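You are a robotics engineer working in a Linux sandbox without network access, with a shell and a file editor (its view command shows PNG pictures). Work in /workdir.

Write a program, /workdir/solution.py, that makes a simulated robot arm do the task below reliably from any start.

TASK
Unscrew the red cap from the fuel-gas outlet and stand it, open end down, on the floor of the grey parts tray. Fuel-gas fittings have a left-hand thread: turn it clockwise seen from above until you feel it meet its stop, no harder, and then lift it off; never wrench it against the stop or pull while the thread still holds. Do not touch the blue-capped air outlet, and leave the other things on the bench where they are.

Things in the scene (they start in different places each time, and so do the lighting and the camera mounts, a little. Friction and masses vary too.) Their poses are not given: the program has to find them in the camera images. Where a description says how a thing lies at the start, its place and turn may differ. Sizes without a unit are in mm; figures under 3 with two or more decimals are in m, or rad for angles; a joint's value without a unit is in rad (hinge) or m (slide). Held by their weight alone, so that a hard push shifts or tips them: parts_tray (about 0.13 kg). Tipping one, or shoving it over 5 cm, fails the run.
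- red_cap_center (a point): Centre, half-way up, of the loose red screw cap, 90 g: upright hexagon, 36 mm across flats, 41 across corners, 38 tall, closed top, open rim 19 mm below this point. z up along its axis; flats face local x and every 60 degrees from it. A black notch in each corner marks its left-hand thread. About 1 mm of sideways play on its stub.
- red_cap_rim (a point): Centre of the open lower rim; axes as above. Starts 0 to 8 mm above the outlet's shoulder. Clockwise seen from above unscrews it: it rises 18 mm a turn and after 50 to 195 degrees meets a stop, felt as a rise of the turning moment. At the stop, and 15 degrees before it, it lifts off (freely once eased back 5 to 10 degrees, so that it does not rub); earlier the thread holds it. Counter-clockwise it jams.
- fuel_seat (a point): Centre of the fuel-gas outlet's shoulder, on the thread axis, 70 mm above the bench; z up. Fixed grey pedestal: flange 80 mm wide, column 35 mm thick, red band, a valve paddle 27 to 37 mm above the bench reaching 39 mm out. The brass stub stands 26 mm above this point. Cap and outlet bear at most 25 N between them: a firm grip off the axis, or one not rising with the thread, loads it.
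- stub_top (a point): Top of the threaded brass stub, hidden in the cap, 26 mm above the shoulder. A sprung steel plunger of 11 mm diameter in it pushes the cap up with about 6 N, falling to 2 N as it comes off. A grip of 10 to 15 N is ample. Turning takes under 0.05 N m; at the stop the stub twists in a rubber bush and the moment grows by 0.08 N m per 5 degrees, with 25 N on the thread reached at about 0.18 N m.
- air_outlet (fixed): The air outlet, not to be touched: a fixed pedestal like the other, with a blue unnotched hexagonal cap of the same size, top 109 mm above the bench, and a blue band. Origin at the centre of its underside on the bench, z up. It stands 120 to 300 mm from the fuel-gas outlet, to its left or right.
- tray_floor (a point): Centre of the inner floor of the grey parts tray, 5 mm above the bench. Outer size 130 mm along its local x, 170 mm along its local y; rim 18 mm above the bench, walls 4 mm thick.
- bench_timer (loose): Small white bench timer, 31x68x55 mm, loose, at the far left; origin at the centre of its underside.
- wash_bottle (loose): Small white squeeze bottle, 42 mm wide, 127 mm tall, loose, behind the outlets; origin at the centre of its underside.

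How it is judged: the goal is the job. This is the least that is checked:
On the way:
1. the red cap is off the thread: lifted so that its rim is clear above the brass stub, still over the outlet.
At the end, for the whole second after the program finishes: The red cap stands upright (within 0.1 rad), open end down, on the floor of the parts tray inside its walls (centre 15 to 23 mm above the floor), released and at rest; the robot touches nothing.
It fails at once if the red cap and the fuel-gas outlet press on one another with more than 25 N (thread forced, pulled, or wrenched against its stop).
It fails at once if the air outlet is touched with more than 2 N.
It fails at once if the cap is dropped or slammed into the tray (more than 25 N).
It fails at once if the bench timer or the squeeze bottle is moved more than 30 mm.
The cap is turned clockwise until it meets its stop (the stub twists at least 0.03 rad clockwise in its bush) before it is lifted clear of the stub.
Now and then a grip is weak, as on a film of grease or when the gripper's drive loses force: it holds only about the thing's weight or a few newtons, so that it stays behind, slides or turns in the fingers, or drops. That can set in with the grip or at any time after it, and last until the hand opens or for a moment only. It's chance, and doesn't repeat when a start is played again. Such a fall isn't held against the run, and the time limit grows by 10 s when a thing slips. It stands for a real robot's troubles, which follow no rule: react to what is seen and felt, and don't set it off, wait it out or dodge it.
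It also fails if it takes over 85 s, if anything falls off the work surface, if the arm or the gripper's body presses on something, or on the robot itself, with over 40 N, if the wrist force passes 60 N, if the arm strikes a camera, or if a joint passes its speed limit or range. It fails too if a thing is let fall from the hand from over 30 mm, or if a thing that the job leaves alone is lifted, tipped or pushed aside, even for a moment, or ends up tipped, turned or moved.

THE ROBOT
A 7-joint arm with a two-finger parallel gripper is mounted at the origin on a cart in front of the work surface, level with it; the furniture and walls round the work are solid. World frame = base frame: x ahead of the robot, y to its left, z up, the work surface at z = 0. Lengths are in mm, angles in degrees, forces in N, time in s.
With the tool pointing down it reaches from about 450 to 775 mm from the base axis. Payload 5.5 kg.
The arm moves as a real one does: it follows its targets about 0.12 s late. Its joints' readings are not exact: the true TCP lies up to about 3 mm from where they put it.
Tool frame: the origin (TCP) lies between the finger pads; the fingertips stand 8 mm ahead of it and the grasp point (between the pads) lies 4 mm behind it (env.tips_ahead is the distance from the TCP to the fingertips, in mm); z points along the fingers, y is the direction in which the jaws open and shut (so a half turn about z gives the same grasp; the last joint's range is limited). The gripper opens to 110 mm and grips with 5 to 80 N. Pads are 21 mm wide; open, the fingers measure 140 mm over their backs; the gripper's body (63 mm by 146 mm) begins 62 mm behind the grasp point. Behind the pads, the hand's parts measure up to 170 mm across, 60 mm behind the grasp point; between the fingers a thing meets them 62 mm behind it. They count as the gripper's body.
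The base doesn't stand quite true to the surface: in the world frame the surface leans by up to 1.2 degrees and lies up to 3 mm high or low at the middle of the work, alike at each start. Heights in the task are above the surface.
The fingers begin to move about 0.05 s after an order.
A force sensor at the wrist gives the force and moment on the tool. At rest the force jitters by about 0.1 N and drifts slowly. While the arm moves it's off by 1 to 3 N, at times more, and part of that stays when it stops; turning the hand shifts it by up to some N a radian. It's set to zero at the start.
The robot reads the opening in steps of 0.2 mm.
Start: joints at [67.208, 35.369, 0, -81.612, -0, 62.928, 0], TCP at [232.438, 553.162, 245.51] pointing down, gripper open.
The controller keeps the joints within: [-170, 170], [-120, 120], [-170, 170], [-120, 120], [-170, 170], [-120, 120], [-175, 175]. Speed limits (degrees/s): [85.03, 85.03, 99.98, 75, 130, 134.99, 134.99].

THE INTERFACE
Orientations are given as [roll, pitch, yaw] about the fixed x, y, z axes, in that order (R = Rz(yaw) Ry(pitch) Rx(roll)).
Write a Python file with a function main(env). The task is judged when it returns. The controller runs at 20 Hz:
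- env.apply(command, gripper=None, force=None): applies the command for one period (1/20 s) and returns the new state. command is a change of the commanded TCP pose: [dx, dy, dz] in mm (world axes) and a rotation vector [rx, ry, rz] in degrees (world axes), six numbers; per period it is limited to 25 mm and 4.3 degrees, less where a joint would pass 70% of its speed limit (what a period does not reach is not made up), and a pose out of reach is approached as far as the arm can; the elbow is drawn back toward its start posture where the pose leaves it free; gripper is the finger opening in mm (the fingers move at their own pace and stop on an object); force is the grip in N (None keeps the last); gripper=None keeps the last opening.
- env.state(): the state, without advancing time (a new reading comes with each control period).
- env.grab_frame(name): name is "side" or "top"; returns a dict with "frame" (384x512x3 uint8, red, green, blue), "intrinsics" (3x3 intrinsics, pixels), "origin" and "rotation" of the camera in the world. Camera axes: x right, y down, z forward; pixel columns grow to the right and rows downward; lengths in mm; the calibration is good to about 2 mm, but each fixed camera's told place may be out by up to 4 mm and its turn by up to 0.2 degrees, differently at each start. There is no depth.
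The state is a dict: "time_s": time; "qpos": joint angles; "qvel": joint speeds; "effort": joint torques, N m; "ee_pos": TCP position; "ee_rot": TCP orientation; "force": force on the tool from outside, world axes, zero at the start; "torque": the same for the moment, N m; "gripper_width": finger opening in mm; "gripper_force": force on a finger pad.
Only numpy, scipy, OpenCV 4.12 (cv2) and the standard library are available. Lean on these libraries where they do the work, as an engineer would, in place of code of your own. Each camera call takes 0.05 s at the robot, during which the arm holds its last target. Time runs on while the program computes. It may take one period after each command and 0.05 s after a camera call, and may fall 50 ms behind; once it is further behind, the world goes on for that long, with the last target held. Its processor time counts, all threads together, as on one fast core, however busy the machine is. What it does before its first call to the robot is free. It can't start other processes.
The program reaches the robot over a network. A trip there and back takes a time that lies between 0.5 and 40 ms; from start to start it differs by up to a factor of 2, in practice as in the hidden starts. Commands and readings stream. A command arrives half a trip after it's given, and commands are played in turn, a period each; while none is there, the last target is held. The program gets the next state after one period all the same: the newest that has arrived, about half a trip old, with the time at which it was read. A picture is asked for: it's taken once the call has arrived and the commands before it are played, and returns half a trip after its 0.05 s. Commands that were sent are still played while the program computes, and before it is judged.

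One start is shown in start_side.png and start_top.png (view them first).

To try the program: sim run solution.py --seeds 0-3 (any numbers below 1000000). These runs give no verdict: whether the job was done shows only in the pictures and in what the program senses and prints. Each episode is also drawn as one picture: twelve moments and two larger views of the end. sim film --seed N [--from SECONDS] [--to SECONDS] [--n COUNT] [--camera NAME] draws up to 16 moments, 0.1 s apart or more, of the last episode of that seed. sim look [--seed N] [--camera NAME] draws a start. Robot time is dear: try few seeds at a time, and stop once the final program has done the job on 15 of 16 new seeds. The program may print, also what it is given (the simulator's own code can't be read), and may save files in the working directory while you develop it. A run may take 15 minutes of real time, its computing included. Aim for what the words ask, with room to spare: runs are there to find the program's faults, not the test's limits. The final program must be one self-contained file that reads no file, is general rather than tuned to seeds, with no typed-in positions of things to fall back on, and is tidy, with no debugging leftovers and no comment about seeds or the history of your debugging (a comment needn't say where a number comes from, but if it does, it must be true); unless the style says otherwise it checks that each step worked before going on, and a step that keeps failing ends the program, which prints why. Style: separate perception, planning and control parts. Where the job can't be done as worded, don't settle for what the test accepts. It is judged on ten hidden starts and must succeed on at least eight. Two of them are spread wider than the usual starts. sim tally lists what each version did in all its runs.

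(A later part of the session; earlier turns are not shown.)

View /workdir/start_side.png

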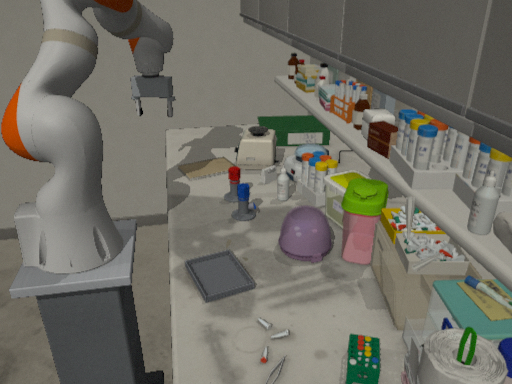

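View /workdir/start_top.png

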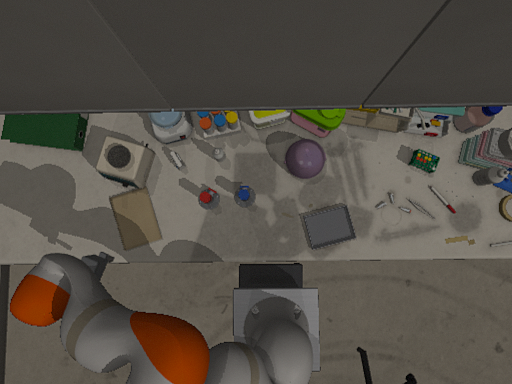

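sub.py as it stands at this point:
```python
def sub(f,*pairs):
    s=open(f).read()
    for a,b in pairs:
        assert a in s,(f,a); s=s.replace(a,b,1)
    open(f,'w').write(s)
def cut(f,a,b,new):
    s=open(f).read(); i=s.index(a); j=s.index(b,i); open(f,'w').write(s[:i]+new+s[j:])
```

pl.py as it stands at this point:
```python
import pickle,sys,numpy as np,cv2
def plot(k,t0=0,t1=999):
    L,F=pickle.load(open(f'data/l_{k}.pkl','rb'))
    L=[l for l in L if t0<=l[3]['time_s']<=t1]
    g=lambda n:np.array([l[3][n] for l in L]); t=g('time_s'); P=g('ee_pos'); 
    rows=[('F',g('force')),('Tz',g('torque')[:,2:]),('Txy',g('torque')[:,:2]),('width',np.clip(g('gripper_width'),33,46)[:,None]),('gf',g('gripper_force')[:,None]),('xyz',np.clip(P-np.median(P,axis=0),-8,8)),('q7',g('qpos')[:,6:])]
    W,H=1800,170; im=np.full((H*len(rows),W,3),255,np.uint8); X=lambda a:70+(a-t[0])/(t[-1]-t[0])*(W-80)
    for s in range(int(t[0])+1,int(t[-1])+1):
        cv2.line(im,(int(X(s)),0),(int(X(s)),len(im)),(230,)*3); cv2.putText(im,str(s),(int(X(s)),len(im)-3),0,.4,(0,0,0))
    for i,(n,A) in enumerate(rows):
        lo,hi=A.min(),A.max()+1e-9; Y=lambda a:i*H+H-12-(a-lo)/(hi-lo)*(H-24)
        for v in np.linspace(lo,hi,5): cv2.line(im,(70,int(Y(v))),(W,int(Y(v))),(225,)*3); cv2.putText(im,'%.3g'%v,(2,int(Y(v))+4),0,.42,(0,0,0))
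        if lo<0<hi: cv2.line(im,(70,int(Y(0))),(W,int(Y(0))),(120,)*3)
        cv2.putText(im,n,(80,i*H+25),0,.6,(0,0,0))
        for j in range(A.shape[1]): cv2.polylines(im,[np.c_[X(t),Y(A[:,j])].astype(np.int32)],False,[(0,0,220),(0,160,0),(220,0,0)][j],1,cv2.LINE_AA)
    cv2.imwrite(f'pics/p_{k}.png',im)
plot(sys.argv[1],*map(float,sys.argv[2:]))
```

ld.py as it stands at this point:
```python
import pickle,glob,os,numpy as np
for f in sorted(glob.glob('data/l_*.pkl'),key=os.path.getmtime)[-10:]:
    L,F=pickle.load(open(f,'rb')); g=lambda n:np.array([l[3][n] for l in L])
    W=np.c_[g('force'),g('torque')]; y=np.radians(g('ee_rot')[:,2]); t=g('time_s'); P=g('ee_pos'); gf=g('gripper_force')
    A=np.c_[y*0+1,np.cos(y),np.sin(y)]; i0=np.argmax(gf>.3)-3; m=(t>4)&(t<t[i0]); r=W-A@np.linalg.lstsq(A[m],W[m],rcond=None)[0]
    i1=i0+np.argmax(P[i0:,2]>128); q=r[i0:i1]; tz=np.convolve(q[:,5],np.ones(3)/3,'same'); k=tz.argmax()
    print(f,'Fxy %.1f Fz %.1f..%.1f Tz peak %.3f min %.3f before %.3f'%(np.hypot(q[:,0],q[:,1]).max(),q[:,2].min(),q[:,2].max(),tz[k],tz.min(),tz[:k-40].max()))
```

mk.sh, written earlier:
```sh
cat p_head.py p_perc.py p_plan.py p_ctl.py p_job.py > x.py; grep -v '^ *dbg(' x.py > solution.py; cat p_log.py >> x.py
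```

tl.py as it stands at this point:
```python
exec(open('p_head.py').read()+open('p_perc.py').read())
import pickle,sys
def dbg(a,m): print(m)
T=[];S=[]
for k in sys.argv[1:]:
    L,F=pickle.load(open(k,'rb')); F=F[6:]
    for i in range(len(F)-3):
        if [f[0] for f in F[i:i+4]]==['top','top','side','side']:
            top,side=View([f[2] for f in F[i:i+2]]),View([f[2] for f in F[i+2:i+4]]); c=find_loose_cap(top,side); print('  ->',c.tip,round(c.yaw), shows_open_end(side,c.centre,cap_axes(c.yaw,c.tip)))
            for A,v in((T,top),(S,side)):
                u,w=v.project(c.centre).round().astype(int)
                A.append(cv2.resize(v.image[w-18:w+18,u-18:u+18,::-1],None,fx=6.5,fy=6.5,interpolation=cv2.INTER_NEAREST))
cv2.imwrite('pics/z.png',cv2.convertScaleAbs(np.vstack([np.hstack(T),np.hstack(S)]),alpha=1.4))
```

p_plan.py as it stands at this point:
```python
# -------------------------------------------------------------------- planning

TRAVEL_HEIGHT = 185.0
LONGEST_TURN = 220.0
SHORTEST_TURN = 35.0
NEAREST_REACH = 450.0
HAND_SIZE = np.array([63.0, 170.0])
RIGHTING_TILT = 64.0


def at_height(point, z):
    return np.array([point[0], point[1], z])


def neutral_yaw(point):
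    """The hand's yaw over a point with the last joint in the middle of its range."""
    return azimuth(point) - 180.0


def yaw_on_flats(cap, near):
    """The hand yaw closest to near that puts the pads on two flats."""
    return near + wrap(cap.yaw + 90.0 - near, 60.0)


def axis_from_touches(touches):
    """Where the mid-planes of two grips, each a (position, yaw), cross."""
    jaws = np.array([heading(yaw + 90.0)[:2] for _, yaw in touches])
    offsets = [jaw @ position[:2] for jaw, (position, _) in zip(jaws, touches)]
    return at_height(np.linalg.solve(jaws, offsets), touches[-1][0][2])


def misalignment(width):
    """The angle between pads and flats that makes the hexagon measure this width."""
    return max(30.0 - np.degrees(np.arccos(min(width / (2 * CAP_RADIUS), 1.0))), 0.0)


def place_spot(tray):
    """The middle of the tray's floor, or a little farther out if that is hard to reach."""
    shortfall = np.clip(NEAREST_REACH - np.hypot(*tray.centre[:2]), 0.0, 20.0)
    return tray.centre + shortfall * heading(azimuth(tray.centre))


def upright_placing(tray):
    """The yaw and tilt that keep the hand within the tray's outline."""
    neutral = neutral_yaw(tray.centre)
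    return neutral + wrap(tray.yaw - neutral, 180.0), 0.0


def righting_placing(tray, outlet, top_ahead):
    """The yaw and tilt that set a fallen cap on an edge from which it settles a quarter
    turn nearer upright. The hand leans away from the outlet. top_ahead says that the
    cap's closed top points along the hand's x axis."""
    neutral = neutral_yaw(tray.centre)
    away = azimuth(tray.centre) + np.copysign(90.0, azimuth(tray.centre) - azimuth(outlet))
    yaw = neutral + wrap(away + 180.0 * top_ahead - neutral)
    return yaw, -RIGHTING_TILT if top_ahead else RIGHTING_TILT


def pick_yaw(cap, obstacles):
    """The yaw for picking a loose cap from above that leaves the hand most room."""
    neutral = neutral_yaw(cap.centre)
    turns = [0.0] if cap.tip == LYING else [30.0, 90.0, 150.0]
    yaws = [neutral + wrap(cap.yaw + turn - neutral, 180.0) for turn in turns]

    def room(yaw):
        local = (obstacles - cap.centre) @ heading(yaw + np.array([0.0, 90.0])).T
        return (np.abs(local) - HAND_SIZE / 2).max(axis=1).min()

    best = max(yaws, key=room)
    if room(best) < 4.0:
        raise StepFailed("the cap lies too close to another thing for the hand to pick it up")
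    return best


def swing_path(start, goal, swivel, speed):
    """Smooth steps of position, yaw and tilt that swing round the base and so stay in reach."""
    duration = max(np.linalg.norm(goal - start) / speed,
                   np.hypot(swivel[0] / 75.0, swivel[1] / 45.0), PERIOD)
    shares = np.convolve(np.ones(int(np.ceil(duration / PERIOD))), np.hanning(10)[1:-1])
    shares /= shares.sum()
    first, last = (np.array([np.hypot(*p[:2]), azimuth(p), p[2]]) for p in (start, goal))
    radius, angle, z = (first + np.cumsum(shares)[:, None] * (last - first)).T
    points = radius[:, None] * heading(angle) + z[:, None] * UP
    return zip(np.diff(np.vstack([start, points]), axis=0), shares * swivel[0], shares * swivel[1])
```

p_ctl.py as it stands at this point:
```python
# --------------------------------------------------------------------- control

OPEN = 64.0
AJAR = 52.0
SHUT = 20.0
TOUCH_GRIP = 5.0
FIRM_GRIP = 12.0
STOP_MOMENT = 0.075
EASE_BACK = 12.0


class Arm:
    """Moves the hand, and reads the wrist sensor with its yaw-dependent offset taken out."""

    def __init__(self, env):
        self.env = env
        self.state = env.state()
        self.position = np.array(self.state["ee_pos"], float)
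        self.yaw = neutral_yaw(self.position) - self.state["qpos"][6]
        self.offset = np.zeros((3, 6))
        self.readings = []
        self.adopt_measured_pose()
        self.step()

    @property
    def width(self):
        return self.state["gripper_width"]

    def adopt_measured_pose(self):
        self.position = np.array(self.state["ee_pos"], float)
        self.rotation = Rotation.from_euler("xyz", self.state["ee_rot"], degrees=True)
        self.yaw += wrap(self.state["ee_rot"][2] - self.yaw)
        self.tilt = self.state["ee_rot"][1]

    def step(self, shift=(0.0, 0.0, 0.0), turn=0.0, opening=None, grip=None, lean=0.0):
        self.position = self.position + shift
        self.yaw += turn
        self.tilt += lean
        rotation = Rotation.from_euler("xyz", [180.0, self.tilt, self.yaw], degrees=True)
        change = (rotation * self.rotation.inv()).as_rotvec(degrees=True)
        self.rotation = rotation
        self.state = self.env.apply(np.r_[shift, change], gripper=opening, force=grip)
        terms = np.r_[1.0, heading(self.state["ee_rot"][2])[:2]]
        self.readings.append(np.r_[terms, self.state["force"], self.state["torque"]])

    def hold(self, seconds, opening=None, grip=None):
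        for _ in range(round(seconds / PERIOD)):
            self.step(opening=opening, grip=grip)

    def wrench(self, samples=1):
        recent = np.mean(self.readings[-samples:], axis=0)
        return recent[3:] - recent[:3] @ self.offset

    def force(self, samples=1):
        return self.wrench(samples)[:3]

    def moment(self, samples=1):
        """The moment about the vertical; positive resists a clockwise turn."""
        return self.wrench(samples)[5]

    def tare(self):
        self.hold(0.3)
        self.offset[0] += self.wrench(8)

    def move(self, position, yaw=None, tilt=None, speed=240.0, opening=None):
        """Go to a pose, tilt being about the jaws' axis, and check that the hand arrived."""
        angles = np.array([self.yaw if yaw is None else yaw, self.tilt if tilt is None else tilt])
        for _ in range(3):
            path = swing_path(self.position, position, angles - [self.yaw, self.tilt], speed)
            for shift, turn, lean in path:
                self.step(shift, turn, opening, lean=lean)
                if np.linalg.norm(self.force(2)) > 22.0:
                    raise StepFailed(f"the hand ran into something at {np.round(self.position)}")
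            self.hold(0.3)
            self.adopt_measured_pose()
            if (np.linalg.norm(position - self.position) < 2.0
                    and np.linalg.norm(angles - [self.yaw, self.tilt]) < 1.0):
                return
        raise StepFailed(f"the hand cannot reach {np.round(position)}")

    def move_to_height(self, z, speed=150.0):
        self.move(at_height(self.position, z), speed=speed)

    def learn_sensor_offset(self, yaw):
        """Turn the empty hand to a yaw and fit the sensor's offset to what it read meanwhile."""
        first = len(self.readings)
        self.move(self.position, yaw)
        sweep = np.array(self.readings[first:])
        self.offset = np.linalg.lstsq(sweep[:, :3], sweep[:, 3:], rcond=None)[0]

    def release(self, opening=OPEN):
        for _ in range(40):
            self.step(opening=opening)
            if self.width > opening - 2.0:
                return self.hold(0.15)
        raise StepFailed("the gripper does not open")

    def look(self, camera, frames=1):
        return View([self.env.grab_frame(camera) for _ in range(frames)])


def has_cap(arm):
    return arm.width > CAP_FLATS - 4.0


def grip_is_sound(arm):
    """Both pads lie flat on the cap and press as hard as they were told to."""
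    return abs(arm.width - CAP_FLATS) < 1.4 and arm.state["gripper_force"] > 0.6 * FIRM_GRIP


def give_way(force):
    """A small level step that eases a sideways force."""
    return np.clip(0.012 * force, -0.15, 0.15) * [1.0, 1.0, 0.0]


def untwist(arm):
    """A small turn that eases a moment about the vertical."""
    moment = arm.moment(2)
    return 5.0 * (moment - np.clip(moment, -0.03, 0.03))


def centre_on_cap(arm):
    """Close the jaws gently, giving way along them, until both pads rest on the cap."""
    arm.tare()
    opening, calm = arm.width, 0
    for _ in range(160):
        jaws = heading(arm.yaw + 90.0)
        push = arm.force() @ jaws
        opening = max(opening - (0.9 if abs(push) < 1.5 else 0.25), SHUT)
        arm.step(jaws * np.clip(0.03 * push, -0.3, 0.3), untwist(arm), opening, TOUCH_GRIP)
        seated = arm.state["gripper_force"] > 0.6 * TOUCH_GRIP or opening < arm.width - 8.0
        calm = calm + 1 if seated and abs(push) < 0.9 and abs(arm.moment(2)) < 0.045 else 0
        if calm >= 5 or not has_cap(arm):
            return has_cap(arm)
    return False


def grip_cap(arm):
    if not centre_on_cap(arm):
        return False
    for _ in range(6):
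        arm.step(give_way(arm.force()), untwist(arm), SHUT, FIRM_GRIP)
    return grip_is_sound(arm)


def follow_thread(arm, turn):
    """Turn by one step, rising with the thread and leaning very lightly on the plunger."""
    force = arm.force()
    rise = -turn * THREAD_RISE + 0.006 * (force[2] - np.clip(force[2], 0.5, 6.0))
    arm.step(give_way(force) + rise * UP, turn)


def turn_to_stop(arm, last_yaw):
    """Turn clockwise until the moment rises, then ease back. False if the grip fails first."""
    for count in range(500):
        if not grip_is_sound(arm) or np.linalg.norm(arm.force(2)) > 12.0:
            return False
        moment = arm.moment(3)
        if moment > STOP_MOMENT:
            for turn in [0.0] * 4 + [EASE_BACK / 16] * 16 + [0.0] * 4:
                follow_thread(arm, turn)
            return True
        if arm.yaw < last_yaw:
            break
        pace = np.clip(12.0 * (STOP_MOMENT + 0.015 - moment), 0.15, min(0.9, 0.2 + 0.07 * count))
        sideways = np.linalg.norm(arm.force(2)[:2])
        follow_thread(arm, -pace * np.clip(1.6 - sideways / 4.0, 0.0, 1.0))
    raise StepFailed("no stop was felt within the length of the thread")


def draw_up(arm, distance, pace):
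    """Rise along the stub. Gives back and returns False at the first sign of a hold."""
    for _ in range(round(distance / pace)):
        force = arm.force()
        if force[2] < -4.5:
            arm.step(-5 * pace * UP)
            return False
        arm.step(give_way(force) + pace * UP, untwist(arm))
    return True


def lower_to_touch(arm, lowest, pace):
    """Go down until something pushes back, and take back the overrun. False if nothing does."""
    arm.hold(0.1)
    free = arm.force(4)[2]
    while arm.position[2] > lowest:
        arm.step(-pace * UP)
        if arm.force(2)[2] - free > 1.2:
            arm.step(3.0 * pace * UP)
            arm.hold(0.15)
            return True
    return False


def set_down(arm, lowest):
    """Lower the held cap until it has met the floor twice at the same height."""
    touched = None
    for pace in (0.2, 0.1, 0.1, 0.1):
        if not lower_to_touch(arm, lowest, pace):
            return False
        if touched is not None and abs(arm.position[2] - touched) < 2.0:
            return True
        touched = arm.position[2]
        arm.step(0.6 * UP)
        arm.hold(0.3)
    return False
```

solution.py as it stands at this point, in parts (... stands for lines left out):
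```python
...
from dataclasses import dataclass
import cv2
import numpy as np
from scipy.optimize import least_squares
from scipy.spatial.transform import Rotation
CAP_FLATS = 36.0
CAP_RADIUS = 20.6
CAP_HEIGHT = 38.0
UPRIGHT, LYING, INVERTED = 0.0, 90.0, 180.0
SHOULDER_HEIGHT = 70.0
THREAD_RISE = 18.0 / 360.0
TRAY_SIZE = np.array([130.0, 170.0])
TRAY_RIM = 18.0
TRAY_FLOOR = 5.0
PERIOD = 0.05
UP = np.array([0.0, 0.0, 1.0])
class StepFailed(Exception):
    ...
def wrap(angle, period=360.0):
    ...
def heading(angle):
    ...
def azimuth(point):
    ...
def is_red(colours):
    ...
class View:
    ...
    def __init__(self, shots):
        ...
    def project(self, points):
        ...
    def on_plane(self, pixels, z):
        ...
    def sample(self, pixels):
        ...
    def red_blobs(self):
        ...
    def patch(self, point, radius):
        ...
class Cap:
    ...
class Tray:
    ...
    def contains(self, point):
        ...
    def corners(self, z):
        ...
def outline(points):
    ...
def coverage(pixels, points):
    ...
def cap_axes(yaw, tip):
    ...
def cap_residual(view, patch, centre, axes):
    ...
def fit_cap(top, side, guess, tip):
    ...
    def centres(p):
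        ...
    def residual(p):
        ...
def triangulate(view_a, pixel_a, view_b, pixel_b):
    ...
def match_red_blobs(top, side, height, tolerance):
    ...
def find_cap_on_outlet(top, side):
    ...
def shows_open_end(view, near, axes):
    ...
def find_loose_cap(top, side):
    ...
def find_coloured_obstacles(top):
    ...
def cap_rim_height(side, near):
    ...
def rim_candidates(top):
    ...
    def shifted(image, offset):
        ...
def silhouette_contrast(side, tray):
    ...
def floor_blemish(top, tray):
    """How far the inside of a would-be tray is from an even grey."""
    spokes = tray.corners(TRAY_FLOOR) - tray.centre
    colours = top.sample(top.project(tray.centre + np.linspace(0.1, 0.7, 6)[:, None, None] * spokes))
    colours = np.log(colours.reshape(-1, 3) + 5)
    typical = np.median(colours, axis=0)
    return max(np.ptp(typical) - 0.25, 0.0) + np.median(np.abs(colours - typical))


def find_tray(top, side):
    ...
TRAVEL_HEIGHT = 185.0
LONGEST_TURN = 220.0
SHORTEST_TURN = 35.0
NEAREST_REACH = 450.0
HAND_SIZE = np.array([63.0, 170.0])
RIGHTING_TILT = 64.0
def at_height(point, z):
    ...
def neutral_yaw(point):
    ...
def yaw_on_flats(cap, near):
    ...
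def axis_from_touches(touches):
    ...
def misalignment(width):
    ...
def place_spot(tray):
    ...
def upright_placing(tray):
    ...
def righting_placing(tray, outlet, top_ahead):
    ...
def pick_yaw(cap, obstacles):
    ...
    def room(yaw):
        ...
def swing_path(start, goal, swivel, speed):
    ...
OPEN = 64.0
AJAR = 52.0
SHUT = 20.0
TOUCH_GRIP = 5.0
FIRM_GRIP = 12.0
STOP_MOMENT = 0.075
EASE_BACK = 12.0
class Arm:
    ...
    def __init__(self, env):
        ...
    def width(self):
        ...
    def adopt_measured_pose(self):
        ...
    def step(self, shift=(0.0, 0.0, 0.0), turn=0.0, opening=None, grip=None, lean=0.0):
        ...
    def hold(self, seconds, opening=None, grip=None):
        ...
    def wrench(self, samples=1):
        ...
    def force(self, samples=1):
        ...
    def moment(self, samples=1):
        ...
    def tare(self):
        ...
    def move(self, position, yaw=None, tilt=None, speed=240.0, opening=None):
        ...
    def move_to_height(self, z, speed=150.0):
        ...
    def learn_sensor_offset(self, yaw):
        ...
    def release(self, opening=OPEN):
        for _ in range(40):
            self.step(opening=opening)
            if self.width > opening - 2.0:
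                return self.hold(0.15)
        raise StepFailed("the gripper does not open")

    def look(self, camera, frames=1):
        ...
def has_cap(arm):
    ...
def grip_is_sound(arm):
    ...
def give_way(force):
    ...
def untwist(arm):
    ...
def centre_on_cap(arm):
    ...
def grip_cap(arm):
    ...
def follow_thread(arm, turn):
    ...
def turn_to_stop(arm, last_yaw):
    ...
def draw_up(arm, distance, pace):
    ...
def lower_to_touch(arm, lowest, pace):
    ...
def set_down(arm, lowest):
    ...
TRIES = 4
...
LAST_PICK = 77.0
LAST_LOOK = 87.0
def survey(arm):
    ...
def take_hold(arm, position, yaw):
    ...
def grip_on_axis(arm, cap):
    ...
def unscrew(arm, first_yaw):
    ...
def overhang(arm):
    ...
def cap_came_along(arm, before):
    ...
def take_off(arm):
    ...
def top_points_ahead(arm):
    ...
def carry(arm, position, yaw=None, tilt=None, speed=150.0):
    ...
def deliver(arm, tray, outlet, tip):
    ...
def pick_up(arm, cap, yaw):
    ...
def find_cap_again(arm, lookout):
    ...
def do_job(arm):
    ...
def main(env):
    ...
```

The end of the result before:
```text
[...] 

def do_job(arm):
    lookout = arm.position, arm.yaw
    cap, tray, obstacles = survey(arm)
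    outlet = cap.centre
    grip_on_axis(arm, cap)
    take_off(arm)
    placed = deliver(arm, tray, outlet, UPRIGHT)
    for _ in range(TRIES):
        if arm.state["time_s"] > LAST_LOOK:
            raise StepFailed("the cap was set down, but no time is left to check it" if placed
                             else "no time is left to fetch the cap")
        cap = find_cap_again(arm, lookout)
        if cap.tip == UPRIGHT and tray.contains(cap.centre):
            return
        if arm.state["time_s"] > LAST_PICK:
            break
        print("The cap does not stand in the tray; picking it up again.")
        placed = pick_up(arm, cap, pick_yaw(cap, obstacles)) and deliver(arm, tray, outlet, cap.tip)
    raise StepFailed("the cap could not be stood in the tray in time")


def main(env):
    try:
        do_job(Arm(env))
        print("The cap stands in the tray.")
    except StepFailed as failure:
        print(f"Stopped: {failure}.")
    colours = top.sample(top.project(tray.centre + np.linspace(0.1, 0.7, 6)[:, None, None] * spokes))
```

```bash
cd /workdir; python3 - <<'E'
from sub import *
sub('p_ctl.py',('                return self.hold(0.15)','                self.hold(0.15)\n                return'))
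sub('p_perc.py',('''    colours = top.sample(top.project(tray.centre + np.linspace(0.1, 0.7, 6)[:, None, None] * spokes))
    colours = np.log(colours.reshape(-1, 3) + 5)''','''    points = tray.centre + np.linspace(0.1, 0.7, 6)[:, None, None] * spokes
    colours = np.log(top.sample(top.project(points)).reshape(-1, 3) + 5)'''))
E
sh mk.sh; grep -c dbg solution.py; sim run solution.py --seeds 100-107 | cut -c1-170 | head -90
```

```text
0
seed 100: ran (56.09 s, 0.76 s of it while the program computed)
  peaks (forces smoothed over 0.04 s; joint_speed as a share of its limit): {'wrist_N': 9.79, 'joint_speed': 0.55}
  printed:
    The stop was felt after 116 degrees.
    The cap stands in the tray.
seed 101: ran (46.11 s, 0.73 s of it while the program computed)
  peaks (forces smoothed over 0.04 s; joint_speed as a share of its limit): {'wrist_N': 9.97, 'joint_speed': 0.53}
  printed:
    The stop was felt after 95 degrees.
    The cap stands in the tray.
seed 102: ran (62.1 s, 0.82 s of it while the program computed)
  peaks (forces smoothed over 0.04 s; joint_speed as a share of its limit): {'wrist_N': 13.23, 'joint_speed': 0.56}
  printed:
    The stop was felt after 139 degrees.
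    The cap did not come up with the hand; gripping again.
    The cap stands in the tray.
seed 103: ran (50.69 s, 0.68 s of it while the program computed)
  peaks (forces smoothed over 0.04 s; joint_speed as a share of its limit): {'wrist_N': 11.38, 'joint_speed': 0.51}
  printed:
    The stop was felt after 95 degrees.
    The cap stands in the tray.
seed 104: ran (49.91 s, 0.84 s of it while the program computed)
  peaks (forces smoothed over 0.04 s; joint_speed as a share of its limit): {'wrist_N': 8.06, 'joint_speed': 0.54}
  printed:
    The stop was felt after 136 degrees.
    The cap stands in the tray.
seed 105: ran (50.28 s, 0.64 s of it while the program computed)
  peaks (forces smoothed over 0.04 s; joint_speed as a share of its limit): {'wrist_N': 9.03, 'joint_speed': 0.53}
  printed:
    The stop was felt after 58 degrees.
    The cap stands in the tray.
seed 106: ran (53.83 s, 0.68 s of it while the program computed)
  peaks (forces smoothed over 0.04 s; joint_speed as a share of its limit): {'wrist_N': 5.52, 'joint_speed': 0.67}
  printed:
    The stop was felt after 163 degrees.
    The cap stands in the tray.
seed 107: ran (58.46 s, 0.75 s of it while the program computed)
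  peaks (forces smoothed over 0.04 s; joint_speed as a share of its limit): {'wrist_N': 9.39, 'joint_speed': 0.56}
  printed:
    The stop was felt after 219 degrees.
    The cap stands in the tray.
seed 100 drawn, picture: /workdir/pics/film_51_100.png
seed 101 drawn, picture: /workdir/pics/film_51_101.png
seed 102 drawn, picture: /workdir/pics/film_51_102.png
seed 103 drawn, picture: /workdir/pics/film_51_103.png
seed 104 drawn, picture: /workdir/pics/film_51_104.png
seed 105 drawn, picture: /workdir/pics/film_51_105.png
seed 106 drawn, picture: /workdir/pics/film_51_106.png
seed 107 drawn, picture: /workdir/pics/film_51_107.png
8 run
```

```bash
cd /workdir; sim run x.py --seeds 107 | cut -c1-170 | tee o.txt; k=$(grep ' log ' o.txt | awk '{print $2}'); python3 pl.py $k 10 40; cp pics/p_$k.png pics/p.png; python3 ld.py | tail -1
```

View /workdir/pics/p.png

View /workdir/pics/film_51_102.png

```text
seed 107: ran (59.25 s, 0.84 s of it while the program computed)
  peaks (forces smoothed over 0.04 s; joint_speed as a share of its limit): {'wrist_N': 9.15, 'joint_speed': 0.56}
  printed:
    0.0 [515.7 169.5  86.4] 23.8 tray [ 350. -261.    5.] [232.4 553.2 245.5] yaw -112.8 w 110.6 gf 0.0 [0.145, 0.034, -0.175, -0.004, 0.011, 0.002]
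    11.8 touch [516.2 169.1  86.5] yaw -126.2 w 36.1 gf 5.0 [0.099, 0.746, 2.999, 0.189, 0.05, -0.008]
    17.1 grip [520.2 170.8  86.4] yaw -67.3 w 36.1 gf 12.0 [0.018, -0.148, -0.567, -0.015, -0.01, -0.005]
    The stop was felt after 219 degrees.
    34.6 overhang 18.5 [520.7 172.7  95.4] yaw -274.0 w 36.1 gf 12.0 [-0.022, 0.831, 1.068, 0.065, 0.041, -0.005]
    37.0 overhang 17.5 [520.7 172.8 106.4] yaw -274.0 w 36.1 gf 12.0 [-0.064, 0.446, -1.183, 0.01, 0.032, -0.001]
    38.9 overhang 19.5 [520.7 172.9 138.4] yaw -274.0 w 36.1 gf 12.0 [0.02, 0.068, -0.859, 0.016, 0.02, -0.009]
    44.2 overhang 12.0 [ 360.7 -269.    63. ] yaw -186.0 w 36.1 gf 12.0 [0.039, 0.152, -0.888, -0.002, 0.021, -0.017]
    51.6 down True [ 360.7 -269.    16. ] yaw -186.0 w 36.1 gf 12.0 [-1.017, 1.131, 5.664, 0.219, 0.265, 0.008]
    [(0.0, [358.5, -270.6, 17.2], 24, 0.75), (90.0, [359.0, -270.0, 17.8], 86, 2.15)]
    uneven 0.016
    The cap stands in the tray.
    log 381594
seed 107 drawn, picture: /workdir/pics/film_52_107.png
1 run
data/l_381594.pkl Fxy 8.7 Fz -3.6..3.7 Tz peak 0.086 min -0.038 before 0.049
```

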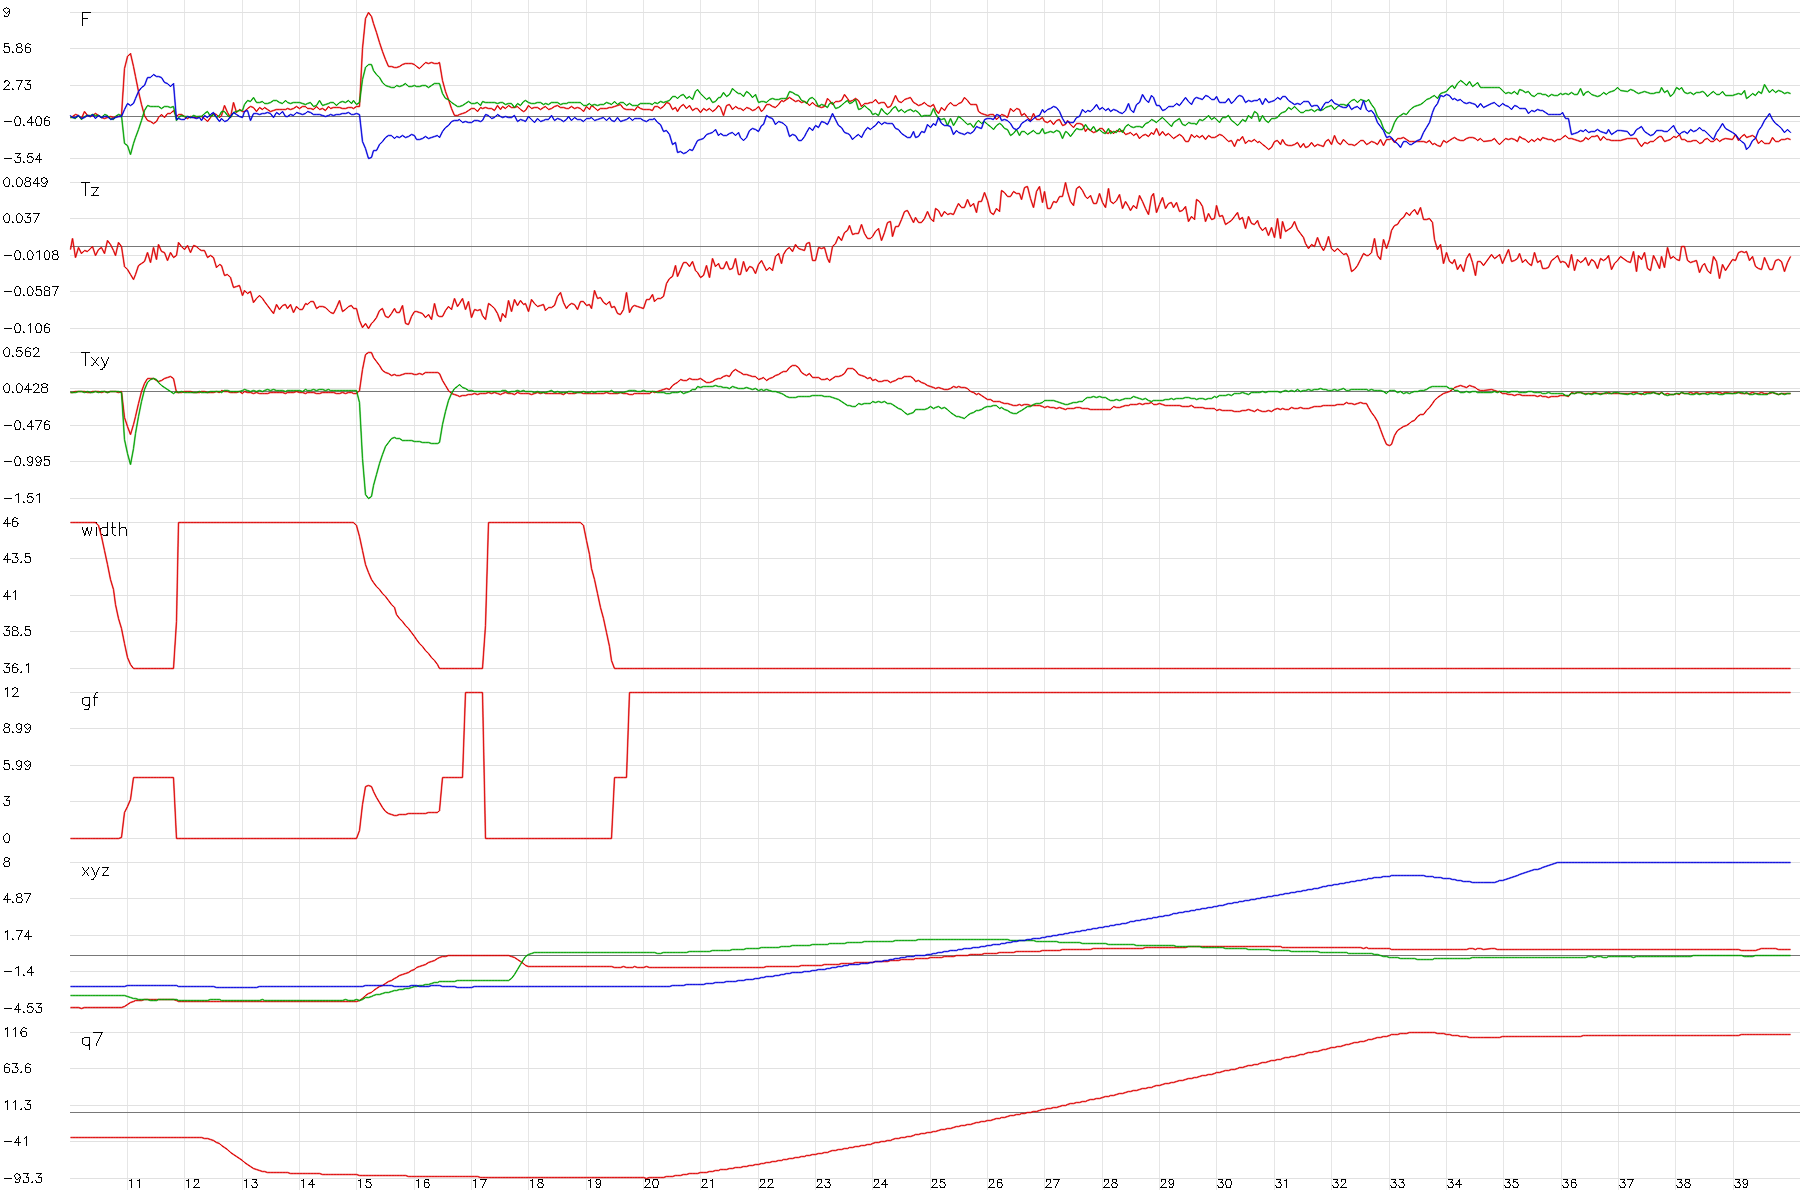

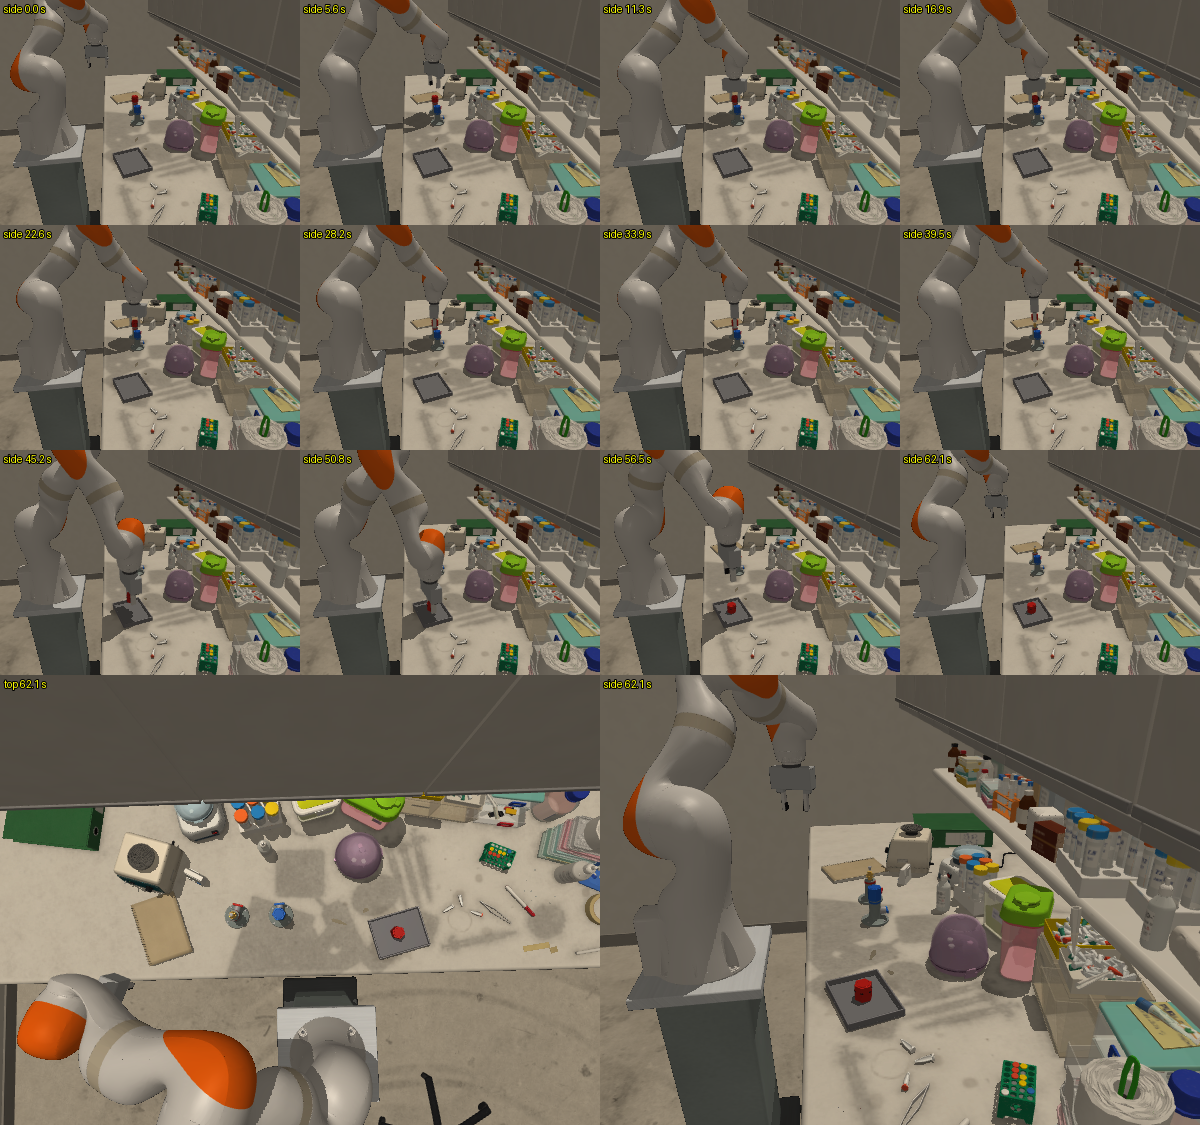

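```bash
cd /workdir; sed -i 's/LONGEST_TURN = 220.0/LONGEST_TURN = 256.0/' p_plan.py; sed -i 's/0.006 \* (force\[2\] - np.clip(force\[2\], 0.5, 6.0))/0.008 * (force[2] - np.clip(force[2], 0.8, 6.0))/' p_ctl.py; sh mk.sh
sim run x.py --seeds 102 | cut -c1-170 | tee o.txt; k=$(grep ' log ' o.txt | awk '{print $2}'); python3 ld.py | tail -1
cat > ov.py <<'E'
exec(open('p_head.py').read()+open('p_perc.py').read())
import pickle,sys
L,F=pickle.load(open(sys.argv[1],'rb')); A=[]
for n,s,f in F[6:-4]:
    v=View([f]); u,w=v.project(s['ee_pos']).round().astype(int); A.append(cv2.resize(v.image[w-16:w+24,u-15:u+15,::-1],None,fx=8,fy=8,interpolation=cv2.INTER_NEAREST))
cv2.imwrite('pics/z.png',cv2.convertScaleAbs(np.hstack(A),alpha=1.5))
E
python3 ov.py data/l_$k.pkl
```

View /workdir/pics/z.png

```text
seed 102: ran (55.6 s, 0.88 s of it while the program computed)
  peaks (forces smoothed over 0.04 s; joint_speed as a share of its limit): {'wrist_N': 23.13, 'joint_speed': 0.55}
  printed:
    0.0 [456.4 285.2  83.8] 34.5 tray [ 386. -237.    5.] [232.4 553.2 245.5] yaw -112.8 w 110.6 gf 0.0 [0.041, -0.011, 0.256, -0.001, -0.001, 0.006]
    11.9 touch [454.8 284.1  83.8] yaw -55.5 w 36.3 gf 5.0 [0.532, -0.15, -1.784, -0.059, -0.053, -0.012]
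    16.6 grip [454.9 282.7  83.8] yaw 2.7 w 36.3 gf 11.9 [0.242, 0.221, -0.644, 0.041, 0.013, -0.013]
    The stop was felt after 139 degrees.
    29.1 overhang 14.5 [455.5 282.1  89.2] yaw -124.2 w 36.1 gf 11.9 [-0.194, -0.005, 1.28, 0.035, -0.006, 0.008]
    31.4 overhang 13.5 [455.4 282.1 100.2] yaw -124.2 w 36.1 gf 12.0 [-0.31, -0.347, -1.059, 0.006, 0.007, 0.007]
    33.2 overhang 15.5 [455.2 282.  132.2] yaw -124.2 w 36.1 gf 12.0 [-0.328, -0.023, -0.977, 0.007, -0.0, 0.007]
    38.9 overhang 11.5 [ 386. -237.   63.] yaw -165.0 w 36.1 gf 12.0 [-0.646, -0.259, -0.902, -0.002, -0.002, 0.004]
    48.0 down True [ 386.  -237.     8.5] yaw -165.0 w 36.1 gf 12.5 [-0.893, 0.885, 5.027, 0.391, 0.156, -0.003]
    [(0.0, [386.3, -235.7, 10.3], -14, 0.58), (90.0, [384.9, -234.7, 10.1], 90, 2.02)]
    uneven 0.032
    The cap stands in the tray.
    log 409959
seed 102 drawn, picture: /workdir/pics/film_53_102.png
1 run
data/l_409959.pkl Fxy 4.4 Fz -1.8..2.3 Tz peak 0.090 min -0.029 before 0.019
```

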